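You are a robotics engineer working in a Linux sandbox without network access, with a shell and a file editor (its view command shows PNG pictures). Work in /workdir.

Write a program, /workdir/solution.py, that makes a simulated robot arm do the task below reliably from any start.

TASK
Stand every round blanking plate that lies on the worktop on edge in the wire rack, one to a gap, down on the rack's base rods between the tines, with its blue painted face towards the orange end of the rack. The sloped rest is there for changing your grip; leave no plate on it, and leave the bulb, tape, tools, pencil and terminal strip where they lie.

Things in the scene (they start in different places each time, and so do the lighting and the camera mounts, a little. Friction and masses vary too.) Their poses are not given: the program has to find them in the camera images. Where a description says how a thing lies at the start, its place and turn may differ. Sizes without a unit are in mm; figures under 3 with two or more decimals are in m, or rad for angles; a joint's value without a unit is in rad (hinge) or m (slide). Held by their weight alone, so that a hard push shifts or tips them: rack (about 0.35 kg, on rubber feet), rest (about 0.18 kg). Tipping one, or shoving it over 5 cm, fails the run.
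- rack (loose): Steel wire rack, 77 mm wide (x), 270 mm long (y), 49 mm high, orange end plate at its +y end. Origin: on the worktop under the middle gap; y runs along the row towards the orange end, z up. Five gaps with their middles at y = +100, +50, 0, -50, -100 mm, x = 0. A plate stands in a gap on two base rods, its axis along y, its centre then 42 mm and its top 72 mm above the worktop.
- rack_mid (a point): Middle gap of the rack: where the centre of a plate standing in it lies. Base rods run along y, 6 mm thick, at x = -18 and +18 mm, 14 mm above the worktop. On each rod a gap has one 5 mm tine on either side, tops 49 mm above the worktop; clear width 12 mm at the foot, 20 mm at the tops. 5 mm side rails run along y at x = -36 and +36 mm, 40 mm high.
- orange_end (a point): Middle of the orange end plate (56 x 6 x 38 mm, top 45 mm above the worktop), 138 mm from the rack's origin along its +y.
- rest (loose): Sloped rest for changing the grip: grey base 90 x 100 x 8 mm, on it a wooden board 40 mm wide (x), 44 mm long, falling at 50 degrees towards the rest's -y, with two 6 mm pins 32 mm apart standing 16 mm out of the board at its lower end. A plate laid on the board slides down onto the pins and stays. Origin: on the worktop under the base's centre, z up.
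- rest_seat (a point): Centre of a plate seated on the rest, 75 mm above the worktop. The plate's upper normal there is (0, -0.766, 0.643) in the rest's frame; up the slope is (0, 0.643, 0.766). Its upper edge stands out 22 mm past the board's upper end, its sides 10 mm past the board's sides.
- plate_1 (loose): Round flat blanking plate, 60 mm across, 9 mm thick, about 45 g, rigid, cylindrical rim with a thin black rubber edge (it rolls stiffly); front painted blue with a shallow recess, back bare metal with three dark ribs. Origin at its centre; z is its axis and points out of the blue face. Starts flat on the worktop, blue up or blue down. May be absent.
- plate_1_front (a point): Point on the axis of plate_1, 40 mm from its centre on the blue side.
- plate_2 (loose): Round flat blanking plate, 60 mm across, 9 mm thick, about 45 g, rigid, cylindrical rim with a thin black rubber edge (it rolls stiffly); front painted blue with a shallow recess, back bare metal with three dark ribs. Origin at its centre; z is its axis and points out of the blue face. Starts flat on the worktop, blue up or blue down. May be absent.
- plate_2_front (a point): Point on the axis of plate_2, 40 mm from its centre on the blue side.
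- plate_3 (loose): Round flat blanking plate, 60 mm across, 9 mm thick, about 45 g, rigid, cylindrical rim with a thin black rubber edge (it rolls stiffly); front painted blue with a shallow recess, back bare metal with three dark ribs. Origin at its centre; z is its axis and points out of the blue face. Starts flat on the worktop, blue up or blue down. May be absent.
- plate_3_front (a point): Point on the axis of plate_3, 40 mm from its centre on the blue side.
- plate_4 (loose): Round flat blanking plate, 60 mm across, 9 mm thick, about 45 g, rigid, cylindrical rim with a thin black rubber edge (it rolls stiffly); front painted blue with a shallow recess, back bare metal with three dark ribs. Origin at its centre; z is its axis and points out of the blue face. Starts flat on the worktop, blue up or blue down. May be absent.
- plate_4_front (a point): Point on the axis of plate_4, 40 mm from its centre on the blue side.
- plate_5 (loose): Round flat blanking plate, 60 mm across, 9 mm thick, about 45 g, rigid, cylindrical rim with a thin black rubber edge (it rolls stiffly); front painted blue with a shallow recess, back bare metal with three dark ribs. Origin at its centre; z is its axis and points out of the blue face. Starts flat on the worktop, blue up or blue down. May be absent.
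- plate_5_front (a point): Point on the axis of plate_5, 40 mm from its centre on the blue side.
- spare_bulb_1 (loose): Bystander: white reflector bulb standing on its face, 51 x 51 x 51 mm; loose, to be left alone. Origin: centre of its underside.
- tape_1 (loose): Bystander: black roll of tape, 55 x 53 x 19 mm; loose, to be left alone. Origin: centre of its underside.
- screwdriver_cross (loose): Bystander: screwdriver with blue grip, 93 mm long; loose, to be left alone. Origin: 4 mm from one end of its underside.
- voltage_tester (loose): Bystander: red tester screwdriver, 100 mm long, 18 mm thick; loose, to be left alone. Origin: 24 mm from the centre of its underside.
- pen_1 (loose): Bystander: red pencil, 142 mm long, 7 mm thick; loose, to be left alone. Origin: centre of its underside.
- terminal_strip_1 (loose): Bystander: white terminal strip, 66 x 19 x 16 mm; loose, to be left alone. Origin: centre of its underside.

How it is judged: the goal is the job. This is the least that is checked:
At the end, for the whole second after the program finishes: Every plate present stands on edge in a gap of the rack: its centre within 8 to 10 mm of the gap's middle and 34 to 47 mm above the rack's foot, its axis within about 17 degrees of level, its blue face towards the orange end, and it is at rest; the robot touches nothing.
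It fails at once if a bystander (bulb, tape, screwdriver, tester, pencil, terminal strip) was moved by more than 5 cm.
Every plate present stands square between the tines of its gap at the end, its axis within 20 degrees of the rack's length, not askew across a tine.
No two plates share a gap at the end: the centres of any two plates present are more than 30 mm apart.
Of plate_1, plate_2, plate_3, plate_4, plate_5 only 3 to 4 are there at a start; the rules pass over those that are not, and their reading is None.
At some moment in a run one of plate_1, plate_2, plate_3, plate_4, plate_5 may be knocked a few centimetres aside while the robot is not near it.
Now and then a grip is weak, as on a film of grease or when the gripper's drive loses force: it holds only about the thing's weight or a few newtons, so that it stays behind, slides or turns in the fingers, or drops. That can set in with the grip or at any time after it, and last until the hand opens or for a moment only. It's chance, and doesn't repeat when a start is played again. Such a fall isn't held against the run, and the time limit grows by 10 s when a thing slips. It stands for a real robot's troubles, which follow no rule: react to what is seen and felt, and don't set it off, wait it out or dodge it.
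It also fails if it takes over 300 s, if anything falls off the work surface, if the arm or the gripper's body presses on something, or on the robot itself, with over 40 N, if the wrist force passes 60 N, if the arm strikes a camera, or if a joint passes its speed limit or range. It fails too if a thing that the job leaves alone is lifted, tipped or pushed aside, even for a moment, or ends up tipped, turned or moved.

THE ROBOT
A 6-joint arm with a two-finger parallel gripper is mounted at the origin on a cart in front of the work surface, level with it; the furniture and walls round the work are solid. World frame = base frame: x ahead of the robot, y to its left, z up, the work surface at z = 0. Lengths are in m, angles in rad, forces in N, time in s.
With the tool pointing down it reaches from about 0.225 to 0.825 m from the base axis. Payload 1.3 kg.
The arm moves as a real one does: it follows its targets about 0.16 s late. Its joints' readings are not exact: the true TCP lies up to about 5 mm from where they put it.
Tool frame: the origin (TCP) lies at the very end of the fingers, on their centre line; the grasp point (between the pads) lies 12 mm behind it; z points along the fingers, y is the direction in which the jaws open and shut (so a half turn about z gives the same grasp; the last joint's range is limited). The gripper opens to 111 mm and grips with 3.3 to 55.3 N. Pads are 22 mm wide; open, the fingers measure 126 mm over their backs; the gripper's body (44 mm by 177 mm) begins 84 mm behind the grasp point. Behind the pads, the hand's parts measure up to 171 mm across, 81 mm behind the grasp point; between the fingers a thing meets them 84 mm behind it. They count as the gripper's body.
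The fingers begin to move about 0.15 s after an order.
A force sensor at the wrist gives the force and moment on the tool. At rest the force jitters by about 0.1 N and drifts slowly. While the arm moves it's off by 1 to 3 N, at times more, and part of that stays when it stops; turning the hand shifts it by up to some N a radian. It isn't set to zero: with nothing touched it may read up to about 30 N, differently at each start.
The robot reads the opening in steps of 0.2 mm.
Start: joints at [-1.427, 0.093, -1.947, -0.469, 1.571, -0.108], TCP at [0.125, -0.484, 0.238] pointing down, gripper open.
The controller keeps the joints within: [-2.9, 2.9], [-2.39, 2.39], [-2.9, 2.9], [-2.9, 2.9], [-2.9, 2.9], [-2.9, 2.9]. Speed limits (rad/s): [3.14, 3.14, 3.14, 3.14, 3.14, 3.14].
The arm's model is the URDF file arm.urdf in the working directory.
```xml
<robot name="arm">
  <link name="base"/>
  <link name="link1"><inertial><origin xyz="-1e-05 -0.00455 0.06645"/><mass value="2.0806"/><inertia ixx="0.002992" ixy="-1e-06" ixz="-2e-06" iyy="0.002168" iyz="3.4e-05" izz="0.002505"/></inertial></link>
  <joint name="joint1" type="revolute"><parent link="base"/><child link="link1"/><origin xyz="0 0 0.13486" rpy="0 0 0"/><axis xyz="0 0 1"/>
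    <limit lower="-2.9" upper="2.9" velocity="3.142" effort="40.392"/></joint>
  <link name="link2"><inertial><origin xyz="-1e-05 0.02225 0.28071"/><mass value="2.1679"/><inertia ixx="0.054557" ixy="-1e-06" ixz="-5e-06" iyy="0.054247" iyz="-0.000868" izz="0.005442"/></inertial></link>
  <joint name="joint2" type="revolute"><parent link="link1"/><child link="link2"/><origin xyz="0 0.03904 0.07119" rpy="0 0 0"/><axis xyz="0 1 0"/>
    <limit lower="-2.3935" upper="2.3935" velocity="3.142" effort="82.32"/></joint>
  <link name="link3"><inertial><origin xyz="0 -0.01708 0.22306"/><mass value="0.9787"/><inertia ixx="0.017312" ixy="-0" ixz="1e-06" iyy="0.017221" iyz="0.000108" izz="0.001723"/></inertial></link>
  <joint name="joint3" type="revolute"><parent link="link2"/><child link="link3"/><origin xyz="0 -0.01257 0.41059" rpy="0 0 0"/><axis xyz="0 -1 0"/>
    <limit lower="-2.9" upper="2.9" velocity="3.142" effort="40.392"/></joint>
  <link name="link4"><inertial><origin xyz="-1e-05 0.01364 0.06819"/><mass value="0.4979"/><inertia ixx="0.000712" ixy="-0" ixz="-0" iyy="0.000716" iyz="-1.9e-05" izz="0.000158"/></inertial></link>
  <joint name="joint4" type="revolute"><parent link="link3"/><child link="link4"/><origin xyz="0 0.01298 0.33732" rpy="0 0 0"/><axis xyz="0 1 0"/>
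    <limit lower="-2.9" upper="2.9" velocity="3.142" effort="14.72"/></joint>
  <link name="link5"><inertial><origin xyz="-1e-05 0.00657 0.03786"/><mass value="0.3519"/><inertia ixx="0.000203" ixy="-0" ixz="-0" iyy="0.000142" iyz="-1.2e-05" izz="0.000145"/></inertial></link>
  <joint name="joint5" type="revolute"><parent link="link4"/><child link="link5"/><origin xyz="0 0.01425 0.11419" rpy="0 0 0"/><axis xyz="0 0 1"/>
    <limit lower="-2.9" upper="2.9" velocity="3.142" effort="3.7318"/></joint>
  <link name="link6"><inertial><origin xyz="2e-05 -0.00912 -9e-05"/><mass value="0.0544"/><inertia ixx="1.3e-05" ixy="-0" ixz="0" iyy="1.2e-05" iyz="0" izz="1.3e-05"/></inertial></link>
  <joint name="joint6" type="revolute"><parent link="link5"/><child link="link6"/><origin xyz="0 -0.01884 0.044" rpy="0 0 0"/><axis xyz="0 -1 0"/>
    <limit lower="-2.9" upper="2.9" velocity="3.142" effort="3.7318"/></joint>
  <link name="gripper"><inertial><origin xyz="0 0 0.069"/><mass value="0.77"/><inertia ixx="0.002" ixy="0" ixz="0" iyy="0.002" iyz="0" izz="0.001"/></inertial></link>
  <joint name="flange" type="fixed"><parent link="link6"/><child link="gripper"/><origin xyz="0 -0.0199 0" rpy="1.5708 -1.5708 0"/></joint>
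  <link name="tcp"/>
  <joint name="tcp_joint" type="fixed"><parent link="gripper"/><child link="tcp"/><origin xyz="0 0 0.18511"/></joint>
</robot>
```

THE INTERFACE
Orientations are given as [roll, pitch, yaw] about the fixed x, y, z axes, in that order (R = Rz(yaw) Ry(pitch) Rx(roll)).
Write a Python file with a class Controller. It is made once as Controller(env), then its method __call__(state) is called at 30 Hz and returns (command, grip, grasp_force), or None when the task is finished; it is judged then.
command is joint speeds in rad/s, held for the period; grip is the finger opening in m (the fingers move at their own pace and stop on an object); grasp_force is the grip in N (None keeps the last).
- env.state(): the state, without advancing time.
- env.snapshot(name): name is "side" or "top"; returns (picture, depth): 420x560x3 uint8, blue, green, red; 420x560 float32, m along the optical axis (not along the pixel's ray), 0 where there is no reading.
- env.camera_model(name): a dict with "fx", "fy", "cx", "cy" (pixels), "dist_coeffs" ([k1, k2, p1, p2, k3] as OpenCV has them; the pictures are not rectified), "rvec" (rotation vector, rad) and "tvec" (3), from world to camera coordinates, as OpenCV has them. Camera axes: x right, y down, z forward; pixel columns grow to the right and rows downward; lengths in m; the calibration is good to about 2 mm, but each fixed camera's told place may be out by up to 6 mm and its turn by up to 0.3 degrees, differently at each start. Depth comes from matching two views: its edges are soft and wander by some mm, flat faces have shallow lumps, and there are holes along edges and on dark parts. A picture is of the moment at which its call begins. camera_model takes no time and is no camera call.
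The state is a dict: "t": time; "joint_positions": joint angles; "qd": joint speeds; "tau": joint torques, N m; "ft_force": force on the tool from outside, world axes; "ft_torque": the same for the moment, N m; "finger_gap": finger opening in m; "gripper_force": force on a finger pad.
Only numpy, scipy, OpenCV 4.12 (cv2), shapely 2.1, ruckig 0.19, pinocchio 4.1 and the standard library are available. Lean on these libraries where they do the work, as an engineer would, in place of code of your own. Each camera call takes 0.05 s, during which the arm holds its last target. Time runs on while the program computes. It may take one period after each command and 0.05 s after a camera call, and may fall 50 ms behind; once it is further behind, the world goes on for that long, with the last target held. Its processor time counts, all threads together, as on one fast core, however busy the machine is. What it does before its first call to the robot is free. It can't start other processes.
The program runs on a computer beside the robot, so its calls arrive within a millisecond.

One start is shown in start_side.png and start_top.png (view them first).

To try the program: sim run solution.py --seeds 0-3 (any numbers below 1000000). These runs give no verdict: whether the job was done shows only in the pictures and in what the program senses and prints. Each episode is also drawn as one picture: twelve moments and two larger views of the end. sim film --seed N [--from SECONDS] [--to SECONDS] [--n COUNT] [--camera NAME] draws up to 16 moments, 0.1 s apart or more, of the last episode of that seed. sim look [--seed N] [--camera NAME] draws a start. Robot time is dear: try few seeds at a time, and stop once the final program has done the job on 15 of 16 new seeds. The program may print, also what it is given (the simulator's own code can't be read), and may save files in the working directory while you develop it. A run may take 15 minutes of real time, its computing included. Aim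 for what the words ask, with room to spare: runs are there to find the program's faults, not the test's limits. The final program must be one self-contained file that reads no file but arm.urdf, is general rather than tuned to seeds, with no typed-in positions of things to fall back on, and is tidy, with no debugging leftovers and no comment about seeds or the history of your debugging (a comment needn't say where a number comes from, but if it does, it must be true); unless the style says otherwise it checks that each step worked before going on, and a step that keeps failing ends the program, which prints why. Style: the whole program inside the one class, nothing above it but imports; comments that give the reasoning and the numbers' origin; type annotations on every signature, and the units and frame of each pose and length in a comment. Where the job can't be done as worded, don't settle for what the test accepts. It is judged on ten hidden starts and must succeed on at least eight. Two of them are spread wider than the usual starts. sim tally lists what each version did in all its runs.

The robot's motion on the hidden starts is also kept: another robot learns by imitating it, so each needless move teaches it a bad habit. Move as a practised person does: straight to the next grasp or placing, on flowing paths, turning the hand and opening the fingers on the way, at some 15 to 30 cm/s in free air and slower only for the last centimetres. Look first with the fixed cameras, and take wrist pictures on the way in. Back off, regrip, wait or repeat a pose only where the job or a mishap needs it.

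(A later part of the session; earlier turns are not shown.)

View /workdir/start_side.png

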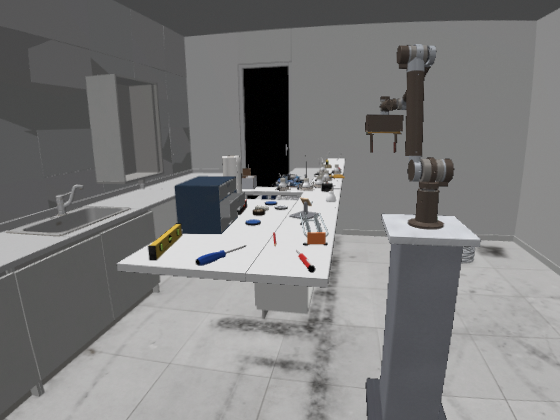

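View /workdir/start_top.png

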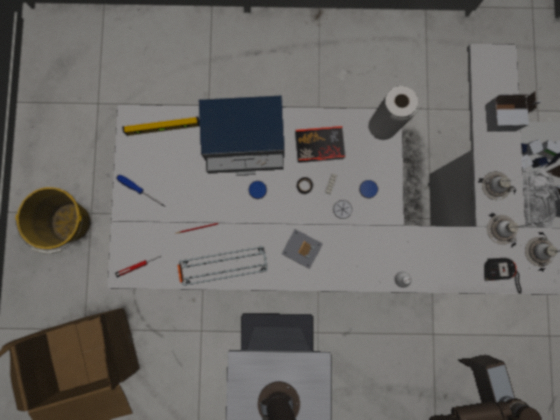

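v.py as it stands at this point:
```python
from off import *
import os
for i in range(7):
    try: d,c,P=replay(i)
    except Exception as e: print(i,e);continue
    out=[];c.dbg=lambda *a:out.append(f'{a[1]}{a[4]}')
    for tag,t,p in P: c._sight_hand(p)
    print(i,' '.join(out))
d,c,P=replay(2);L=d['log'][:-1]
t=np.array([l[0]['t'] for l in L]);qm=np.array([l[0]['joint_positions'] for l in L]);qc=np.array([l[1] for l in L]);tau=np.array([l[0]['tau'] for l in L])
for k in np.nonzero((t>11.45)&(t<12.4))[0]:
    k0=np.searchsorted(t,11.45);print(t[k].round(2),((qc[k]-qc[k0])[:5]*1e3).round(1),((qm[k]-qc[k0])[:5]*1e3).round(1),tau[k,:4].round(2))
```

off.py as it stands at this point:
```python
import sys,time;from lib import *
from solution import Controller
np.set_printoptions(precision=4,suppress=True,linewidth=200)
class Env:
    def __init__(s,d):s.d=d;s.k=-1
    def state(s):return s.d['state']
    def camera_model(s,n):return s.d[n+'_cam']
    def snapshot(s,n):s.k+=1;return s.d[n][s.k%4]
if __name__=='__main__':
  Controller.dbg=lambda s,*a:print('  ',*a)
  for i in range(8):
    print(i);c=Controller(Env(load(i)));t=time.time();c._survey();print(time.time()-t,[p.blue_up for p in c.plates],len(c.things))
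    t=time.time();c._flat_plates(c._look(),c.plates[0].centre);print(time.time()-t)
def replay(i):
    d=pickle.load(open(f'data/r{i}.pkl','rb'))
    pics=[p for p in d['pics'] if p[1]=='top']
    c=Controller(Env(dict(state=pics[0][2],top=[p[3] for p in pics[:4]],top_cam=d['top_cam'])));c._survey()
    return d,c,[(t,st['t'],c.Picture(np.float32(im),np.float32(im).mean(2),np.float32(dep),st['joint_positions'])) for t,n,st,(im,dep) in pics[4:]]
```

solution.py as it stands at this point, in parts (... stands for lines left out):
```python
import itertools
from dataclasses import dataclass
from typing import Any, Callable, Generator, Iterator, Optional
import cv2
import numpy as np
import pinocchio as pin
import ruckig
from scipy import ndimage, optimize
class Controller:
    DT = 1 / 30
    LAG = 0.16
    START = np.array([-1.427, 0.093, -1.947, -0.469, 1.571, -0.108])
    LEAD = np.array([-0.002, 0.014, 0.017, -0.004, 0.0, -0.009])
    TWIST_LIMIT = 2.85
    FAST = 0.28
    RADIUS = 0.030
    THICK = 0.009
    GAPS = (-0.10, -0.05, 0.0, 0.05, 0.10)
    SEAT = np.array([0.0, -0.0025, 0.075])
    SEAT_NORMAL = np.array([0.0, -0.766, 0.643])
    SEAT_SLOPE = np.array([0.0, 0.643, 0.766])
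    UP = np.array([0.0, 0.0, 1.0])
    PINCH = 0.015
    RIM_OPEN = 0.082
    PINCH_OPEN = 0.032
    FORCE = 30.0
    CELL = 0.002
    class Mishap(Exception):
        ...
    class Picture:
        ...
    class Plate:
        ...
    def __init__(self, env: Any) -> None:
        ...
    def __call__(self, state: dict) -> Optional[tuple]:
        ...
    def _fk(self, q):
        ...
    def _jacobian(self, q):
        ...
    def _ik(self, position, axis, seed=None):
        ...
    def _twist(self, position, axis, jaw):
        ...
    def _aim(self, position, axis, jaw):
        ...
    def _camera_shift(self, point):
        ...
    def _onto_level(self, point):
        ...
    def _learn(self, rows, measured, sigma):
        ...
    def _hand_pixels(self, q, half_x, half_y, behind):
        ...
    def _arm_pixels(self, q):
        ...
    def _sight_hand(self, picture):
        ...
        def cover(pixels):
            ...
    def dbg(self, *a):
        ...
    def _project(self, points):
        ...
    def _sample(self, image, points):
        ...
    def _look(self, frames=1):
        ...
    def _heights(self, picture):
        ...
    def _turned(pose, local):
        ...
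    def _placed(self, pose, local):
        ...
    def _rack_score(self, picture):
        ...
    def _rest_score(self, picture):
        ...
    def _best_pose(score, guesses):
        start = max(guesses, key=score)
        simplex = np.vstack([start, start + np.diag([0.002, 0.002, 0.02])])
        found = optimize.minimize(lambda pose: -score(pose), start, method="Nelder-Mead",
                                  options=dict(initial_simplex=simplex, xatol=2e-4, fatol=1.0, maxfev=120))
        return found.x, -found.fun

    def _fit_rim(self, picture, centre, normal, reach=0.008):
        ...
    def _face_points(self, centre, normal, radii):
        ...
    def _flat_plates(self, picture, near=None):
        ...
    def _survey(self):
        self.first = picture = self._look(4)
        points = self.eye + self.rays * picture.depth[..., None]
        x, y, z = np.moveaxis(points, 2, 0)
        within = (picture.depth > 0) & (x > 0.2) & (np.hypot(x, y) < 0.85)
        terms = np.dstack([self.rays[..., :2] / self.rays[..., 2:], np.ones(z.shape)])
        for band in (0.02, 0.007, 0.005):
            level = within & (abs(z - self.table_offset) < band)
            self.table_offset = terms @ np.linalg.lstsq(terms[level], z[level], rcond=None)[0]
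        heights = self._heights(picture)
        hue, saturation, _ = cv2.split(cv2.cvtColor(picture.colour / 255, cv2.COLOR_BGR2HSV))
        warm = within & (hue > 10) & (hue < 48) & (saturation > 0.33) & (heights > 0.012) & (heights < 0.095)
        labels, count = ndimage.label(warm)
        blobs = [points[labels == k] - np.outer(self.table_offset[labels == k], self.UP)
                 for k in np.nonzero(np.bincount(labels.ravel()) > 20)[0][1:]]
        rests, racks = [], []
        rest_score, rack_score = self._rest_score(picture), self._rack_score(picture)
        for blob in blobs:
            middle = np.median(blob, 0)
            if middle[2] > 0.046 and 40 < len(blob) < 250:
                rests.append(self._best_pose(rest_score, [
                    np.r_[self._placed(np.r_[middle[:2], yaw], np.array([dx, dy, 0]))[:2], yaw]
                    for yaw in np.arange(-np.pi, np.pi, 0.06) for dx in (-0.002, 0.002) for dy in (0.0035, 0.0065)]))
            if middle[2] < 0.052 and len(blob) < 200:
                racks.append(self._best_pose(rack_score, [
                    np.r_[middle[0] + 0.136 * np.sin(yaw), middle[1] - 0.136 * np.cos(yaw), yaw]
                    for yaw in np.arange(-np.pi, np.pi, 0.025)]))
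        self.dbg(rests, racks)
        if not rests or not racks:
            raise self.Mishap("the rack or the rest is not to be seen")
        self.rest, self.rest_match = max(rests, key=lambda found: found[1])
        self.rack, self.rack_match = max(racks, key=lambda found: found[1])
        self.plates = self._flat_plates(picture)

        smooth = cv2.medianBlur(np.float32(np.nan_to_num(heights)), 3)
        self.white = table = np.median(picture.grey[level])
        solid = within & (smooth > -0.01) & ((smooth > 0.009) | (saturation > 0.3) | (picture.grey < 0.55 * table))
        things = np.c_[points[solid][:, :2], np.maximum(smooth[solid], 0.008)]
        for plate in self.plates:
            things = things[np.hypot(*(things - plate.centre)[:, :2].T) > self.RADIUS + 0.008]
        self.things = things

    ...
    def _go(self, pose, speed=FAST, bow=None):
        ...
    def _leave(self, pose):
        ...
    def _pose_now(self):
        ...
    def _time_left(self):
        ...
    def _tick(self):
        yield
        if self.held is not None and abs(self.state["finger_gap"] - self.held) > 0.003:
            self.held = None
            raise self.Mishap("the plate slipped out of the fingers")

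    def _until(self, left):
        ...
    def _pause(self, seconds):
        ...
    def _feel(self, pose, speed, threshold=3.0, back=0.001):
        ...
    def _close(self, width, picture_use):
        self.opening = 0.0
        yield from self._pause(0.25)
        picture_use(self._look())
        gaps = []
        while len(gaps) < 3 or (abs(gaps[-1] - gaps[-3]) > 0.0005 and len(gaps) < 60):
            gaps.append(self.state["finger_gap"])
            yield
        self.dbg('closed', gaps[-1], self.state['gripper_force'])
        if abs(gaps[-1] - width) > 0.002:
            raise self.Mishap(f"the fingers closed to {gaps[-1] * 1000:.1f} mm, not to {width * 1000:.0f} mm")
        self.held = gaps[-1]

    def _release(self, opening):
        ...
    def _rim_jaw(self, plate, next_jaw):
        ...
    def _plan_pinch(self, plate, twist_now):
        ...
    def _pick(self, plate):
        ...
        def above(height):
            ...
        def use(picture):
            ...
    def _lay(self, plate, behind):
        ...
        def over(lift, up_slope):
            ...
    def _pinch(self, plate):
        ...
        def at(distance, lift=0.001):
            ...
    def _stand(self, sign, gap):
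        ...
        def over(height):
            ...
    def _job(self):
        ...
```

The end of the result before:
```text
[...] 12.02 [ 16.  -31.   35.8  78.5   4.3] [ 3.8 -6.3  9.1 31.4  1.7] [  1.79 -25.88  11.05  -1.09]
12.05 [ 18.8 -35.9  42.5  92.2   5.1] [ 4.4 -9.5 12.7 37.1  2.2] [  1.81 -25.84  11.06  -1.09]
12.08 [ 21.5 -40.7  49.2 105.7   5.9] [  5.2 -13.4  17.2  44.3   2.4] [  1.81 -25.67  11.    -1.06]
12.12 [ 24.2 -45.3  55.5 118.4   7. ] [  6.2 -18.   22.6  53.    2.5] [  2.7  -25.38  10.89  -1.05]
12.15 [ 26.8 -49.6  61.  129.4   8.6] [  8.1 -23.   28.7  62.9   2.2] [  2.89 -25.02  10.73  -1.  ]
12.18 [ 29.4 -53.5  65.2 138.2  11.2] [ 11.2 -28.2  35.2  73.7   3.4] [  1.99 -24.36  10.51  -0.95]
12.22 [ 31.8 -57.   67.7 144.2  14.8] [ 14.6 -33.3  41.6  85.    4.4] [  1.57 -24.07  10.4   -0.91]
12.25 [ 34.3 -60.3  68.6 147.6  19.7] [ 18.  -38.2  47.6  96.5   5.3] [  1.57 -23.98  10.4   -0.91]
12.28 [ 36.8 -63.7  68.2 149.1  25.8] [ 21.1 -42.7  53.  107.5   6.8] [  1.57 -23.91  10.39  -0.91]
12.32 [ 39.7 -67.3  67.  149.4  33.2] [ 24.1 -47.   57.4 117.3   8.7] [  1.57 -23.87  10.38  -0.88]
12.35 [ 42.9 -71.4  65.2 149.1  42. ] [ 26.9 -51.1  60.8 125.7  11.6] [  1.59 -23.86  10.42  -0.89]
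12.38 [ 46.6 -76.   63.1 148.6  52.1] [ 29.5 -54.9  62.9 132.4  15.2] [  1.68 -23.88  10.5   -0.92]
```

```bash
cd /workdir; cat > v.py <<'E'
from off import *
from scipy.ndimage import gaussian_filter1d as G
from scipy.signal import lfilter
for r in (2,3,6):
  d=pickle.load(open(f'data/r{r}.pkl','rb'));L=d['log'][:-1]
  t=np.array([l[0]['t'] for l in L]);qm=np.array([l[0]['joint_positions'] for l in L]);qc=np.array([l[1] for l in L])
  qc[1:]+=Controller.LEAD*np.diff(qc,axis=0)*30
  T=np.arange(t[0],t[-1],1/60)
  tk=np.c_[t[1:],t[1:]+1/30-1e-6].ravel();qk=np.stack([qc[:-1],qc[1:]],1).reshape(-1,6)
  C=np.array([np.interp(T,tk,qk[:,j]) for j in range(6)]).T;M=np.array([np.interp(T,t,qm[:,j]) for j in range(6)]).T
  Cs=G(np.array([np.interp(T-.16,T,C[:,j]) for j in range(6)]).T,3,axis=0,mode='nearest')
  v=np.gradient(Cs,T,axis=0);a=np.gradient(v,T,axis=0);k=(T>5)&(T<35)
  for j in range(6):
    e=(M-Cs)[k,j];res=[]
    for w0 in (.001,.002,.004,.008):
      s=[0]
      for dq in np.diff(Cs[:,j]):s.append(np.clip(s[-1]+dq/w0,-1,1))
      s=np.array(s)
      for tau in(.1,.2,.3,.45,.7,1.2):
        al=1/60/tau;hp=s-lfilter([al],[1,al-1],s);X=np.c_[v[:,j],a[:,j],T*0+1,hp]
        w=np.linalg.lstsq(X[k],e,rcond=None)[0];res.append(((e-X[k]@w).std().round(4),w0,tau,w))
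    print(r,j,e.std().round(4),min(res,key=lambda x:x[0]))
E
python3 v.py
```

```text
2 0 0.0037 (np.float64(0.0036), 0.001, 0.1, array([ 0.0028, -0.0011,  0.0002, -0.0009]))
2 1 0.0043 (np.float64(0.0026), 0.004, 0.45, array([ 0.0024,  0.0023, -0.0015, -0.006 ]))
2 2 0.0037 (np.float64(0.0025), 0.002, 0.7, array([ 0.0019,  0.0029,  0.0004, -0.0031]))
2 3 0.0034 (np.float64(0.0016), 0.001, 0.3, array([ 0.0055,  0.0028,  0.0003, -0.0015]))
2 4 0.0073 (np.float64(0.0039), 0.001, 1.2, array([ 0.0042,  0.0054, -0.0002, -0.0025]))
2 5 0.0059 (np.float64(0.0016), 0.001, 0.2, array([ 0.0116,  0.0014,  0.0006, -0.0011]))
3 0 0.0029 (np.float64(0.0026), 0.001, 0.1, array([ 0.0043, -0.001 , -0.0006, -0.0023]))
3 1 0.0044 (np.float64(0.0026), 0.004, 0.45, array([ 0.0038,  0.0025, -0.0018, -0.0065]))
3 2 0.004 (np.float64(0.0027), 0.004, 1.2, array([-0.0005,  0.0029,  0.0001, -0.0031]))
3 3 0.0036 (np.float64(0.0018), 0.001, 0.45, array([ 0.0059,  0.0029,  0.0005, -0.0015]))
3 4 0.0069 (np.float64(0.0038), 0.001, 1.2, array([ 0.0038,  0.0057, -0.0003, -0.0028]))
3 5 0.0061 (np.float64(0.0017), 0.001, 0.1, array([0.0129, 0.0014, 0.0006, 0.    ]))
6 0 0.0034 (np.float64(0.0029), 0.004, 0.1, array([ 0.0063, -0.0012, -0.0001, -0.0036]))
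6 1 0.0044 (np.float64(0.0025), 0.004, 0.45, array([ 0.0066,  0.0022, -0.0017, -0.007 ]))
6 2 0.0034 (np.float64(0.0021), 0.002, 1.2, array([-0.0041,  0.0029, -0.0004, -0.0024]))
6 3 0.0041 (np.float64(0.0018), 0.001, 0.3, array([ 0.0065,  0.003 ,  0.0005, -0.0019]))
6 4 0.0066 (np.float64(0.0036), 0.001, 0.1, array([ 0.0016,  0.0055, -0.0003, -0.0058]))
6 5 0.0031 (np.float64(0.0014), 0.001, 0.1, array([ 0.0083,  0.0025,  0.0004, -0.0008]))
```

```bash
cd /workdir; cat > src.py <<'E'
import itertools
from dataclasses import dataclass
from typing import Any, Callable, Generator, Iterator, Optional, Sequence

import cv2
import numpy as np
import pinocchio as pin
import ruckig
from scipy import ndimage, optimize


class Controller:
    """Stands the blanking plates in the wire rack, blue face towards the orange end.

    A flat plate can be gripped only by its rim, and the rack's side rails leave no room for that
    grip. So each plate is picked by the rim, laid on the sloped rest, pinched by its upper edge,
    turned and lowered into a gap. The top camera finds the things and also watches the hand, which
    takes out the errors of its own mount and of the joint readings.

    Units are m, rad, N and s; positions and directions are in the world frame unless a comment
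    names another. Two kinds of pose are used:
      ground pose (rack, rest): [x, y, yaw] in the world as the top camera sees it;
      hand pose: [TCP position (3), tool z axis (3), joint 6] in the world as the joint readings
        give it. The TCP lies on joint 6's axis, so that joint (the "twist") is planned by itself.
    The steps are generators that yield once per control period.
    """

    DT = 1 / 30  # s, control period
    UP = np.array([0.0, 0.0, 1.0])

    # The arm. LEAD and STICTION are fitted to logged tracking errors, joint by joint.
    HOME = np.array([-1.427, 0.093, -1.947, -0.469, 1.571, -0.108])  # rad, stated start joints
    LEAD = np.array([-0.005, 0.010, 0.017, -0.009, -0.003, -0.015])  # s, lag beyond the common 0.16 s
    STICTION = np.array([0.001, 0.005, 0.0028, 0.0015, 0.002, 0.0])  # rad, extra lag after reversing
    MAX_JOINT_SPEED = 2.6  # rad/s, limit 3.14
    MAX_TWIST = 2.83  # rad, limit 2.9
    CRUISE = 0.28  # m/s in free air
    GRIP_FORCE = 30.0  # N, for a plate of 0.45 N

    # The things, from the task's description.
    RADIUS = 0.030  # m, plate
    THICK = 0.009  # m, plate
    GAPS = (-0.10, -0.05, 0.0, 0.05, 0.10)  # m, along the rack's y
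    STANDING = 0.042  # m, height of a racked plate's centre
    SEAT = np.array([0.0, -0.0025, 0.075])  # m, rest frame; y is measured in pictures
    SEAT_NORMAL = np.array([0.0, -0.766, 0.643])  # rest frame
    SEAT_SLOPE = np.array([0.0, 0.643, 0.766])  # rest frame, up the slope

    # The grips.
    RIM_OPEN = 0.082  # m, leaves 11 mm on each side of the rim
    PINCH_OPEN = 0.032  # m, leaves 11 mm on each side of the faces
    PINCH = 0.015  # m, fingertips to plate centre: 15 mm of bite, 7 mm short of the rest's board
    MAX_MISHAPS = 4  # in a row, with no plate racked in between

    class Mishap(Exception):
        """A step did not work: look again and carry on from what is seen."""

    class Stuck(Exception):
        """The job cannot go on."""

    @dataclass
    class Picture:
        """A top camera picture."""
        colour: np.ndarray  # blue, green, red, 0..255
        grey: np.ndarray
        height: np.ndarray  # m above the worktop, NaN where there is no reading
        joints: np.ndarray  # rad, read at the moment of the picture

    @dataclass(eq=False)
    class Plate:
        """A plate as the top camera sees it."""
        centre: np.ndarray  # m, world
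        normal: np.ndarray  # world, out of the upper face
        blue_up: bool
        place: str  # "flat" on the worktop, "seated" on the rest, or "astray" after a fall

    @dataclass
    class Grip:
        """A way to take hold of a plate."""
        axis: np.ndarray  # world, tool z
        jaw: np.ndarray  # world, tool y
        opening: float  # m, on the way in
        by_rim: bool  # otherwise a pinch across the faces

    def __init__(self, env: Any) -> None:
        self.model = pin.buildModelFromUrdf("arm.urdf")
        self.data = self.model.createData()
        self.tcp = self.model.getFrameId("tcp")
        self.env = env
        self.camera = env.camera_model("top")
        self.eye, self.rays = self._rays(self.camera)
        self.depth_bias = np.zeros(self.rays.shape[:2])  # m, height that the bare worktop seems to have

        # Unknown errors: camera place (3, m), camera turn (3, rad), joints 1 to 5 (rad). Their
        # spreads are about half of the stated worst cases (6 mm, 0.3 degrees, 5 mm at the TCP).
        self.error = np.zeros(11)
        self.error_cov = np.diag(np.repeat([0.0035, 0.0025, 0.003], [3, 3, 5]) ** 2)

        # Speeds add up onto the arm's own target. That starts at the stated joints, while the
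        # readings at rest lie up to 0.01 rad off them.
        self.state = env.state()
        read = np.array(self.state["joint_positions"])
        self.q = self.HOME.copy() if np.abs(read - self.HOME).max() < 0.02 else read
        self.sent = self.q.copy()
        self.direction = np.zeros(6)  # -1..1, the way each joint last turned
        self.direction_settled = np.zeros(6)

        position, rotation = self._fk(self.q)
        self.goal = np.r_[position, rotation[:, 2], self.q[5]]  # hand pose at the end of all legs
        self.legs: list[tuple[float, ruckig.Trajectory, np.ndarray, np.ndarray]] = []
        self.clock = 0.0  # s along the legs
        self.pace = 1.0  # rate of that clock
        self.opening = self.RIM_OPEN
        self.held: Optional[float] = None  # m, finger gap on the plate being carried
        self.script = self._job()

    def __call__(self, state: dict) -> Optional[tuple[np.ndarray, float, float]]:
        self.state = state
        try:
            next(self.script)
        except StopIteration:
            return None
        self.clock += self.pace * self.DT
        pose = self._pose_now()
        q = self._ik(pose[:3], self._unit(pose[3:6]), np.r_[self.q[:5], pose[6]])
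        # Unequal lag and friction would swing the TCP 3 to 4 mm off its line, so both are fed
        # forward. Friction reverses over 3 mrad; the arm's servo takes it up within 0.45 s.
        self.direction = np.clip(self.direction + (q - self.q) / 0.003, -1, 1)
        self.direction_settled += (self.direction - self.direction_settled) * self.DT / 0.45
        target = q + self.LEAD * (q - self.q) / self.DT + self.STICTION * (self.direction - self.direction_settled)
        speed = (target - self.sent) / self.DT
        speed /= max(1.0, np.abs(speed).max() / self.MAX_JOINT_SPEED)
        self.q, self.sent = q, self.sent + speed * self.DT
        return speed, self.opening, self.GRIP_FORCE

    def dbg(self, *a): pass  # DBG

    # ------------------------------------------------------------------ the job

    def _job(self) -> Iterator[None]:
        """Racks plate after plate, and ends when a last look shows them all standing."""
        try:
            self._survey()
            mishaps = 0
            for _ in range(12):
                try:
                    while self.plates:
                        yield from self._rack_plate(self._next_plate())
                        mishaps = 0
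                except self.Mishap as mishap:
                    print(f"{self.state['t']:.1f} s: {mishap}")
                    self.dbg('MISHAP', mishap)  # DBG
                    mishaps += 1
                    yield from self._back_out()
                yield from self._step_aside()
                self._take_stock()
                if not self.plates:
                    print(f"done: {len(self.racked)} plates stand in the rack")
                    return
                if mishaps >= self.MAX_MISHAPS:
                    break
            raise self.Stuck("the same plates keep failing")
        except self.Stuck as reason:
            print(f"stopped: {reason}")

    def _next_plate(self) -> Plate:
        """A seated or fallen plate may be in the others' way, so it goes first; then the nearest."""
        return min(self.plates, key=lambda plate: (("seated", "astray", "flat").index(plate.place),
                                                   np.linalg.norm(plate.centre - self.goal[:3])))

    def _rack_plate(self, plate: Plate) -> Iterator[None]:
        """Takes one plate from wherever it is, by way of the rest, into the rack."""
        if plate.place == "seated":
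            self.plates.remove(plate)
        else:
            grip, reach = yield from (self._pick(plate) if plate.place == "flat" else self._retrieve(plate))
            self.plates.remove(plate)
            plate = yield from self._lay(plate, grip.by_rim, reach)
        for _ in range(2):
            sign, gap = yield from self._pinch(plate)
            if (yield from self._stand(sign, gap)):
                return
            print(f"{self.state['t']:.1f} s: the plate does not enter its gap; taking a new grip")
            plate = yield from self._lay(plate, False, self.PINCH)
        raise self.Mishap("the plate does not enter its gap")

    def _pick(self, plate: Plate) -> Generator[None, None, tuple[Grip, float]]:
        """Lifts a flat plate by its rim. Returns the grip and the reach: how far the plate's
        centre lies beyond the TCP along tool z (m)."""
        grip = self._plan_grip(plate)

        def above(height: float) -> np.ndarray:
            """Hand pose with the fingertips this high (m) over the worktop at the plate."""
            return self._aim(np.r_[plate.centre[:2], height], grip.axis, grip.jaw)

        # Travel at 100 mm, over the rest (78 mm) and the bulb (51 mm). The plate may have been
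        # knocked, so look again just before the arm hides it.
        self.opening = grip.opening
        self._go(above(0.10))
        while self._time_left() > 0.5 and self._clear_of_arm(self.state["joint_positions"], plate.centre) > 24:
            yield
        picture = self._look()
        self._sight_hand(picture)
        if self._follow_knocks(picture, plate):
            grip = self._plan_grip(plate)
            self.opening = grip.opening
            self._go(above(0.10))
        yield from self._until(0.45)
        self._go(above(0.018))
        yield from self._until(0.1)

        # The rim is only 9 mm high and the TCP up to 5 mm off, so feel for the worktop until its
        # height is known. The grip is taken 1.5 to 2 mm above it, where the fingers do not drag.
        row = np.r_[np.zeros(6), self._jacobian(self.q)[2]]
        unsure = row @ self.error_cov @ row > 0.0008 ** 2
        touched = yield from self._feel(above(-0.008 if unsure else 0.0015), 0.02 if unsure else 0.03, back=0.002)
        height = self._tcp_read()[2]
        self.dbg('touch', unsure, touched, round(height, 4), round(height + row @ self.error, 4))  # DBG
        if touched and height < 0.006 and self._learn(row[None], np.array([-height]), 0.0004):
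            yield from self._pause(0.2)
        elif touched or unsure:
            raise self.Mishap("the fingers did not come down on the worktop beside the plate")
        yield from self._close(2 * self.RADIUS)
        reach = self._tcp_read()[2] + row @ self.error - self.THICK / 2
        self.dbg('reach', round(reach, 4))  # DBG
        yield from self._leave(above(0.10))
        return grip, reach

    def _retrieve(self, plate: Plate) -> Generator[None, None, tuple[Grip, float]]:
        """Lifts a plate that lies tilted, raised or on edge. Returns the same as _pick."""
        grip = self._plan_grip(plate)

        def at(reach: float, shift: np.ndarray = np.zeros(3)) -> np.ndarray:
            """Hand pose `reach` (m) short of the plate's centre, moved by `shift` (m, world)."""
            return self._aim(plate.centre - reach * grip.axis + shift, grip.axis, grip.jaw)

        # The pose is good to some mm only, so a rim grip goes 3 mm past the lower face unless it
        # meets the plate's support first.
        near, deep, least = (0.025, -0.0075, 0.002) if grip.by_rim else (0.048, self.PINCH, 0.024)
        self.opening = grip.opening
        self._go(at(near, self.UP * max(0.14 - at(near)[2], 0.02)))
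        yield from self._until(0.2)
        self._go(at(near), 0.15)
        yield from self._until(0.1)
        touched = yield from self._feel(at(deep), 0.02, 2.5, back=0.002)
        reach = (at(0.0) - self.goal)[:3] @ grip.axis
        self.dbg('retrieve', touched, reach)  # DBG
        if touched:
            yield from self._pause(0.2)
        if reach > least:
            raise self.Mishap("the fingers met something on their way to a fallen plate")
        yield from self._close(2 * self.RADIUS if grip.by_rim else self.THICK, 0.003)

        # Draw it out gently, and sideways if it lies under the rest's board.
        away = (plate.centre - self._placed(self.rest, self.SEAT)) * [1, 1, 0]
        if plate.centre[2] < 0.04 and np.linalg.norm(away) < 0.075:
            way = self._unit(away) * (0.08 - np.linalg.norm(away)) + 0.012 * self.UP
        else:
            way = 0.04 * (self.UP if grip.by_rim else -grip.axis)
        if (yield from self._feel(at(reach, way), 0.04, 4.0)):
            raise self.Mishap("a fallen plate is caught on something")
        self._go(at(reach, way + self.UP * max(0.12 - (plate.centre + way)[2], 0.01)))
        return grip, reach

    def _lay(self, plate: Plate, by_rim: bool, reach: float) -> Generator[None, None, Plate]:
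        """Lays the held plate on the rest and returns it as seen there. `reach` is as in _pick."""
        seat = self._placed(self.rest, self.SEAT)
        normal, slope = self._turned(self.rest, self.SEAT_NORMAL), self._turned(self.rest, self.SEAT_SLOPE)
        axis, jaw = self._plan_lay(self.Plate(seat, normal, plate.blue_up, "seated"), by_rim)

        def over(lift: float, up_slope: float) -> np.ndarray:
            """Hand pose with the plate this far off the seat (m), along its normal and up the slope."""
            return self._aim(seat + lift * normal + up_slope * slope - reach * axis, axis, jaw)

        # Come in over the 16 mm pins. The rest is light, so let go 2.5 mm off the board and 4 mm
        # above the pins rather than press on either.
        yield from self._until(0.45)
        self._go(over(0.04, 0.015 if by_rim else 0.03))
        yield from self._until(0.3)
        self._go(over(0.014, 0.006), 0.12)
        yield from self._until(0.1)
        touched = yield from self._feel(over(0.0025, 0.004), 0.03, 2.5)
        self.dbg('lay', touched)  # DBG
        picture = yield from self._release(0.078 if by_rim else self.PINCH_OPEN)
        if by_rim:
            self._check_rack(picture)
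        self._go(over(0.035, 0.004) if by_rim else over(0.0025, 0.04), 0.12)
        yield from self._until(0.05)
        seated = self._seated_plate(self._look())
        if seated is None:
            raise self.Mishap("the plate did not settle on the rest")
        return seated

    def _pinch(self, plate: Plate) -> Generator[None, None, tuple[int, float]]:
        """Lifts a seated plate by its upper edge. Returns the sign of tool y along the blue face's
        normal, and the gap that this grip suits (m along the rack's y)."""
        _, out, sign, gap = self._plan_pinch(plate, self.goal[6])
        jaw = sign * (plate.normal if plate.blue_up else -plate.normal)

        def at(reach: float, lift: float = 0.001) -> np.ndarray:
            """Hand pose `reach` (m) from the plate's centre and `lift` (m) along its normal. The
            1 mm makes the closing fingers raise the plate off the board, not press on the rest."""
            return self._aim(plate.centre + reach * out + lift * plate.normal, -out, jaw)

        # The bow keeps the turning fingers 30 mm or more from the plate's edge.
        self.opening = self.PINCH_OPEN
        self._go(at(0.05), bow=0.015 * (plate.normal + out))
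        yield from self._until(0.2)
        self._go(at(0.032), 0.1)
        yield from self._until(0.1)
        if (yield from self._feel(at(self.PINCH), 0.04)):
            raise self.Mishap("the fingers met something on their way over the plate's edge")
        yield from self._close(self.THICK)
        # 45 mm up the slope brings the plate's lower edge past the board's upper end.
        yield from self._leave(at(self.PINCH + 0.045, 0.012))
        yield from self._until(0.3)
        return sign, gap

    def _stand(self, sign: int, gap: float) -> Generator[None, None, bool]:
        """Stands the pinched plate in a gap. Returns False, still holding it, if it does not go in."""
        jaw = sign * self._turned(self.rack, np.array([0.0, 1.0, 0.0]))

        def over(height: float) -> np.ndarray:
            """Hand pose with the plate's centre this high (m) over the worktop at the gap."""
            return self._aim(self._placed(self.rack, np.array([0.0, gap, height + self.PINCH])), -self.UP, jaw)

        # At 120 mm the plate clears those in the rack by 18 mm; at 73 mm it reaches the tines' tops.
        self._go(over(0.12), bow=0.012 * self.UP)
        yield from self._until(0.3)
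        self._go(over(0.088), 0.15)
        yield from self._until(0.1)
        self._sight_hand(self._look())
        touched = yield from self._feel(over(self.STANDING), 0.035)
        self.dbg('stand', touched, round(self.goal[2] - over(self.STANDING)[2], 4))  # DBG
        if self.goal[2] > over(0.066)[2]:
            yield from self._leave(over(0.12))
            return False
        picture = yield from self._release(0.026)
        self.racked.append(gap)
        self.free.remove(gap)
        self.rest = self._refit(self._rest_score(picture), self.rest, self.rest_match)
        yield from self._leave(over(0.10))
        yield from self._until(0.3)
        return True

    def _back_out(self) -> Iterator[None]:
        """After a mishap: brakes, lets go, and withdraws along the fingers if they are low down."""
        self.held = None
        if self.legs:
            for self.pace in np.linspace(0.9, 0.1, 9):
                yield
        self.goal, self.legs, self.pace = self._pose_now(), [], 1.0
        self.goal[3:6] = self._unit(self.goal[3:6])
        if self.opening == 0.0:
            self.opening = min(self.state["finger_gap"] + 0.014, self.RIM_OPEN)
            yield from self._pause(0.4)
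        if self.goal[2] < 0.115:
            yield from self._leave(self.goal - 0.04 * np.r_[self.goal[3:6], np.zeros(4)])
            yield from self._until(0.3)
            self._go(np.r_[self.goal[:2], max(self.goal[2], 0.125), self.goal[3:]])
            yield from self._until(0.4)

    def _step_aside(self) -> Iterator[None]:
        """Draws the hand back to 0.28 m from the base, where it hides nothing on the worktop."""
        position = 0.28 * self._unit(self.goal[:3] * [1, 1, 0]) + 0.15 * self.UP
        self._go(np.r_[position, -self.UP, self.goal[6]])
        yield from self._until(0.0)
        yield from self._pause(0.2)

    # ------------------------------------------------------------------ fingers

    def _close(self, width: float, tolerance: float = 0.002) -> Iterator[None]:
        """Grips, and checks that the fingers stop at `width` (m) and press firmly."""
        opening = self.opening
        for last_try in (False, True):
            self.opening = 0.0
            yield from self._pause(0.25)
            self._sight_hand(self._look())
            gaps: list[float] = []
            while len(gaps) < 3 or (abs(gaps[-1] - gaps[-3]) > 0.0005 and len(gaps) < 60):
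                gaps.append(self.state["finger_gap"])
                yield
            self.dbg('closed', gaps[-1], round(self.state['gripper_force'], 1))  # DBG
            if abs(gaps[-1] - width) > tolerance:
                raise self.Mishap(f"the fingers closed to {gaps[-1] * 1000:.1f} mm, not to {width * 1000:.0f} mm")
            if last_try or self.state["gripper_force"] > 0.4 * self.GRIP_FORCE:
                break
            print(f"{self.state['t']:.1f} s: the grip feels weak; gripping again")
            self.opening = opening
            yield from self._pause(0.45)
        self.held = gaps[-1]

    def _release(self, opening: float) -> Generator[None, None, Picture]:
        """Opens to `opening` (m), and returns a picture taken while the fingers get going."""
        clear = self.state["finger_gap"] + 0.007
        self.held, self.opening = None, opening
        yield from self._pause(0.1)
        picture = self._look()
        self._sight_hand(picture)
        for _ in range(45):
            if self.state["finger_gap"] > clear:
                return picture
            yield
        raise self.Stuck("the fingers do not open")

    # ------------------------------------------------------------------ motion

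    def _go(self, pose: np.ndarray, speed: float = CRUISE, bow: np.ndarray = np.zeros(3)) -> None:
        """Starts a leg to a hand pose at `speed` (m/s), bowed out at its middle by `bow` (m, world).
        Legs add up, so one that starts while the last is braking rounds the corner between them."""
        move = pose - self.goal
        # Turns count as lengths: at cruising speed the hand tilts at 1.3 rad/s and twists at 2 rad/s.
        length = max(np.linalg.norm(move[:3]), 0.22 * np.linalg.norm(move[3:6]), 0.14 * abs(move[6]), 1e-5)
        limits = ruckig.InputParameter(1)
        limits.current_position, limits.target_position = [0.0], [1.0]
        limits.max_velocity, limits.max_acceleration, limits.max_jerk = [speed / length], [0.8 / length], [6 / length]
        timing = ruckig.Trajectory(1)
        ruckig.Ruckig(1).calculate(limits, timing)
        self.legs.append((self.clock, timing, move, np.r_[bow, np.zeros(4)]))
        self.goal = pose.copy()

    def _leave(self, pose: np.ndarray) -> Iterator[None]:
        """Starts for a hand pose, slowly for the first 9 mm, while hand or plate is close to things."""
        move = pose - self.goal
        self._go(self.goal + move * min(1.0, 0.009 / np.linalg.norm(move[:3])), 0.04)
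        yield from self._until(0.15)
        self._go(pose)

    def _feel(self, pose: np.ndarray, speed: float, force: float = 3.0,
              back: float = 0.001) -> Generator[None, None, bool]:
        """Moves to a hand pose at `speed` (m/s). On meeting `force` (N) it stops `back` (m) short of
        the contact and returns True. The sensor's zero wanders, so the last 0.5 s serve as zero."""
        way = self._unit((pose - self.goal)[:3])
        self._go(pose, speed)
        pushes: list[float] = []
        lagging = 4  # periods that the arm runs on after its target has arrived
        while lagging:
            pushes.append(-self.state["ft_force"] @ way)
            if pushes[-1] - np.median(pushes[-15:]) > force:
                self.goal, self.legs = self._pose_now(), []
                self.goal[:3] += way * (way @ (self._tcp_read() - self.goal[:3]) - back)
                return True
            if not self.legs:
                lagging -= 1
            yield from self._tick()
        return False

    def _pose_now(self) -> np.ndarray:
        """The hand pose that the running legs ask for at this moment."""
        self.legs = [leg for leg in self.legs if self.clock < leg[0] + leg[1].duration]
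        pose = self.goal.copy()
        for begun, timing, move, bow in self.legs:
            done = timing.at_time(self.clock - begun)[0][0]
            pose += (done - 1) * move + 4 * done * (1 - done) * bow
        return pose

    def _time_left(self) -> float:
        """Seconds until the last leg ends."""
        return max((begun + timing.duration - self.clock for begun, timing, _, _ in self.legs), default=0.0)

    def _until(self, left: float) -> Iterator[None]:
        """Runs the legs until `left` seconds of them remain."""
        while self._time_left() > left:
            yield from self._tick()

    def _pause(self, seconds: float) -> Iterator[None]:
        for _ in range(round(seconds / self.DT)):
            yield from self._tick()

    def _tick(self) -> Iterator[None]:
        """One period. Fingers that close by 3 mm on a carried plate have lost it."""
        yield
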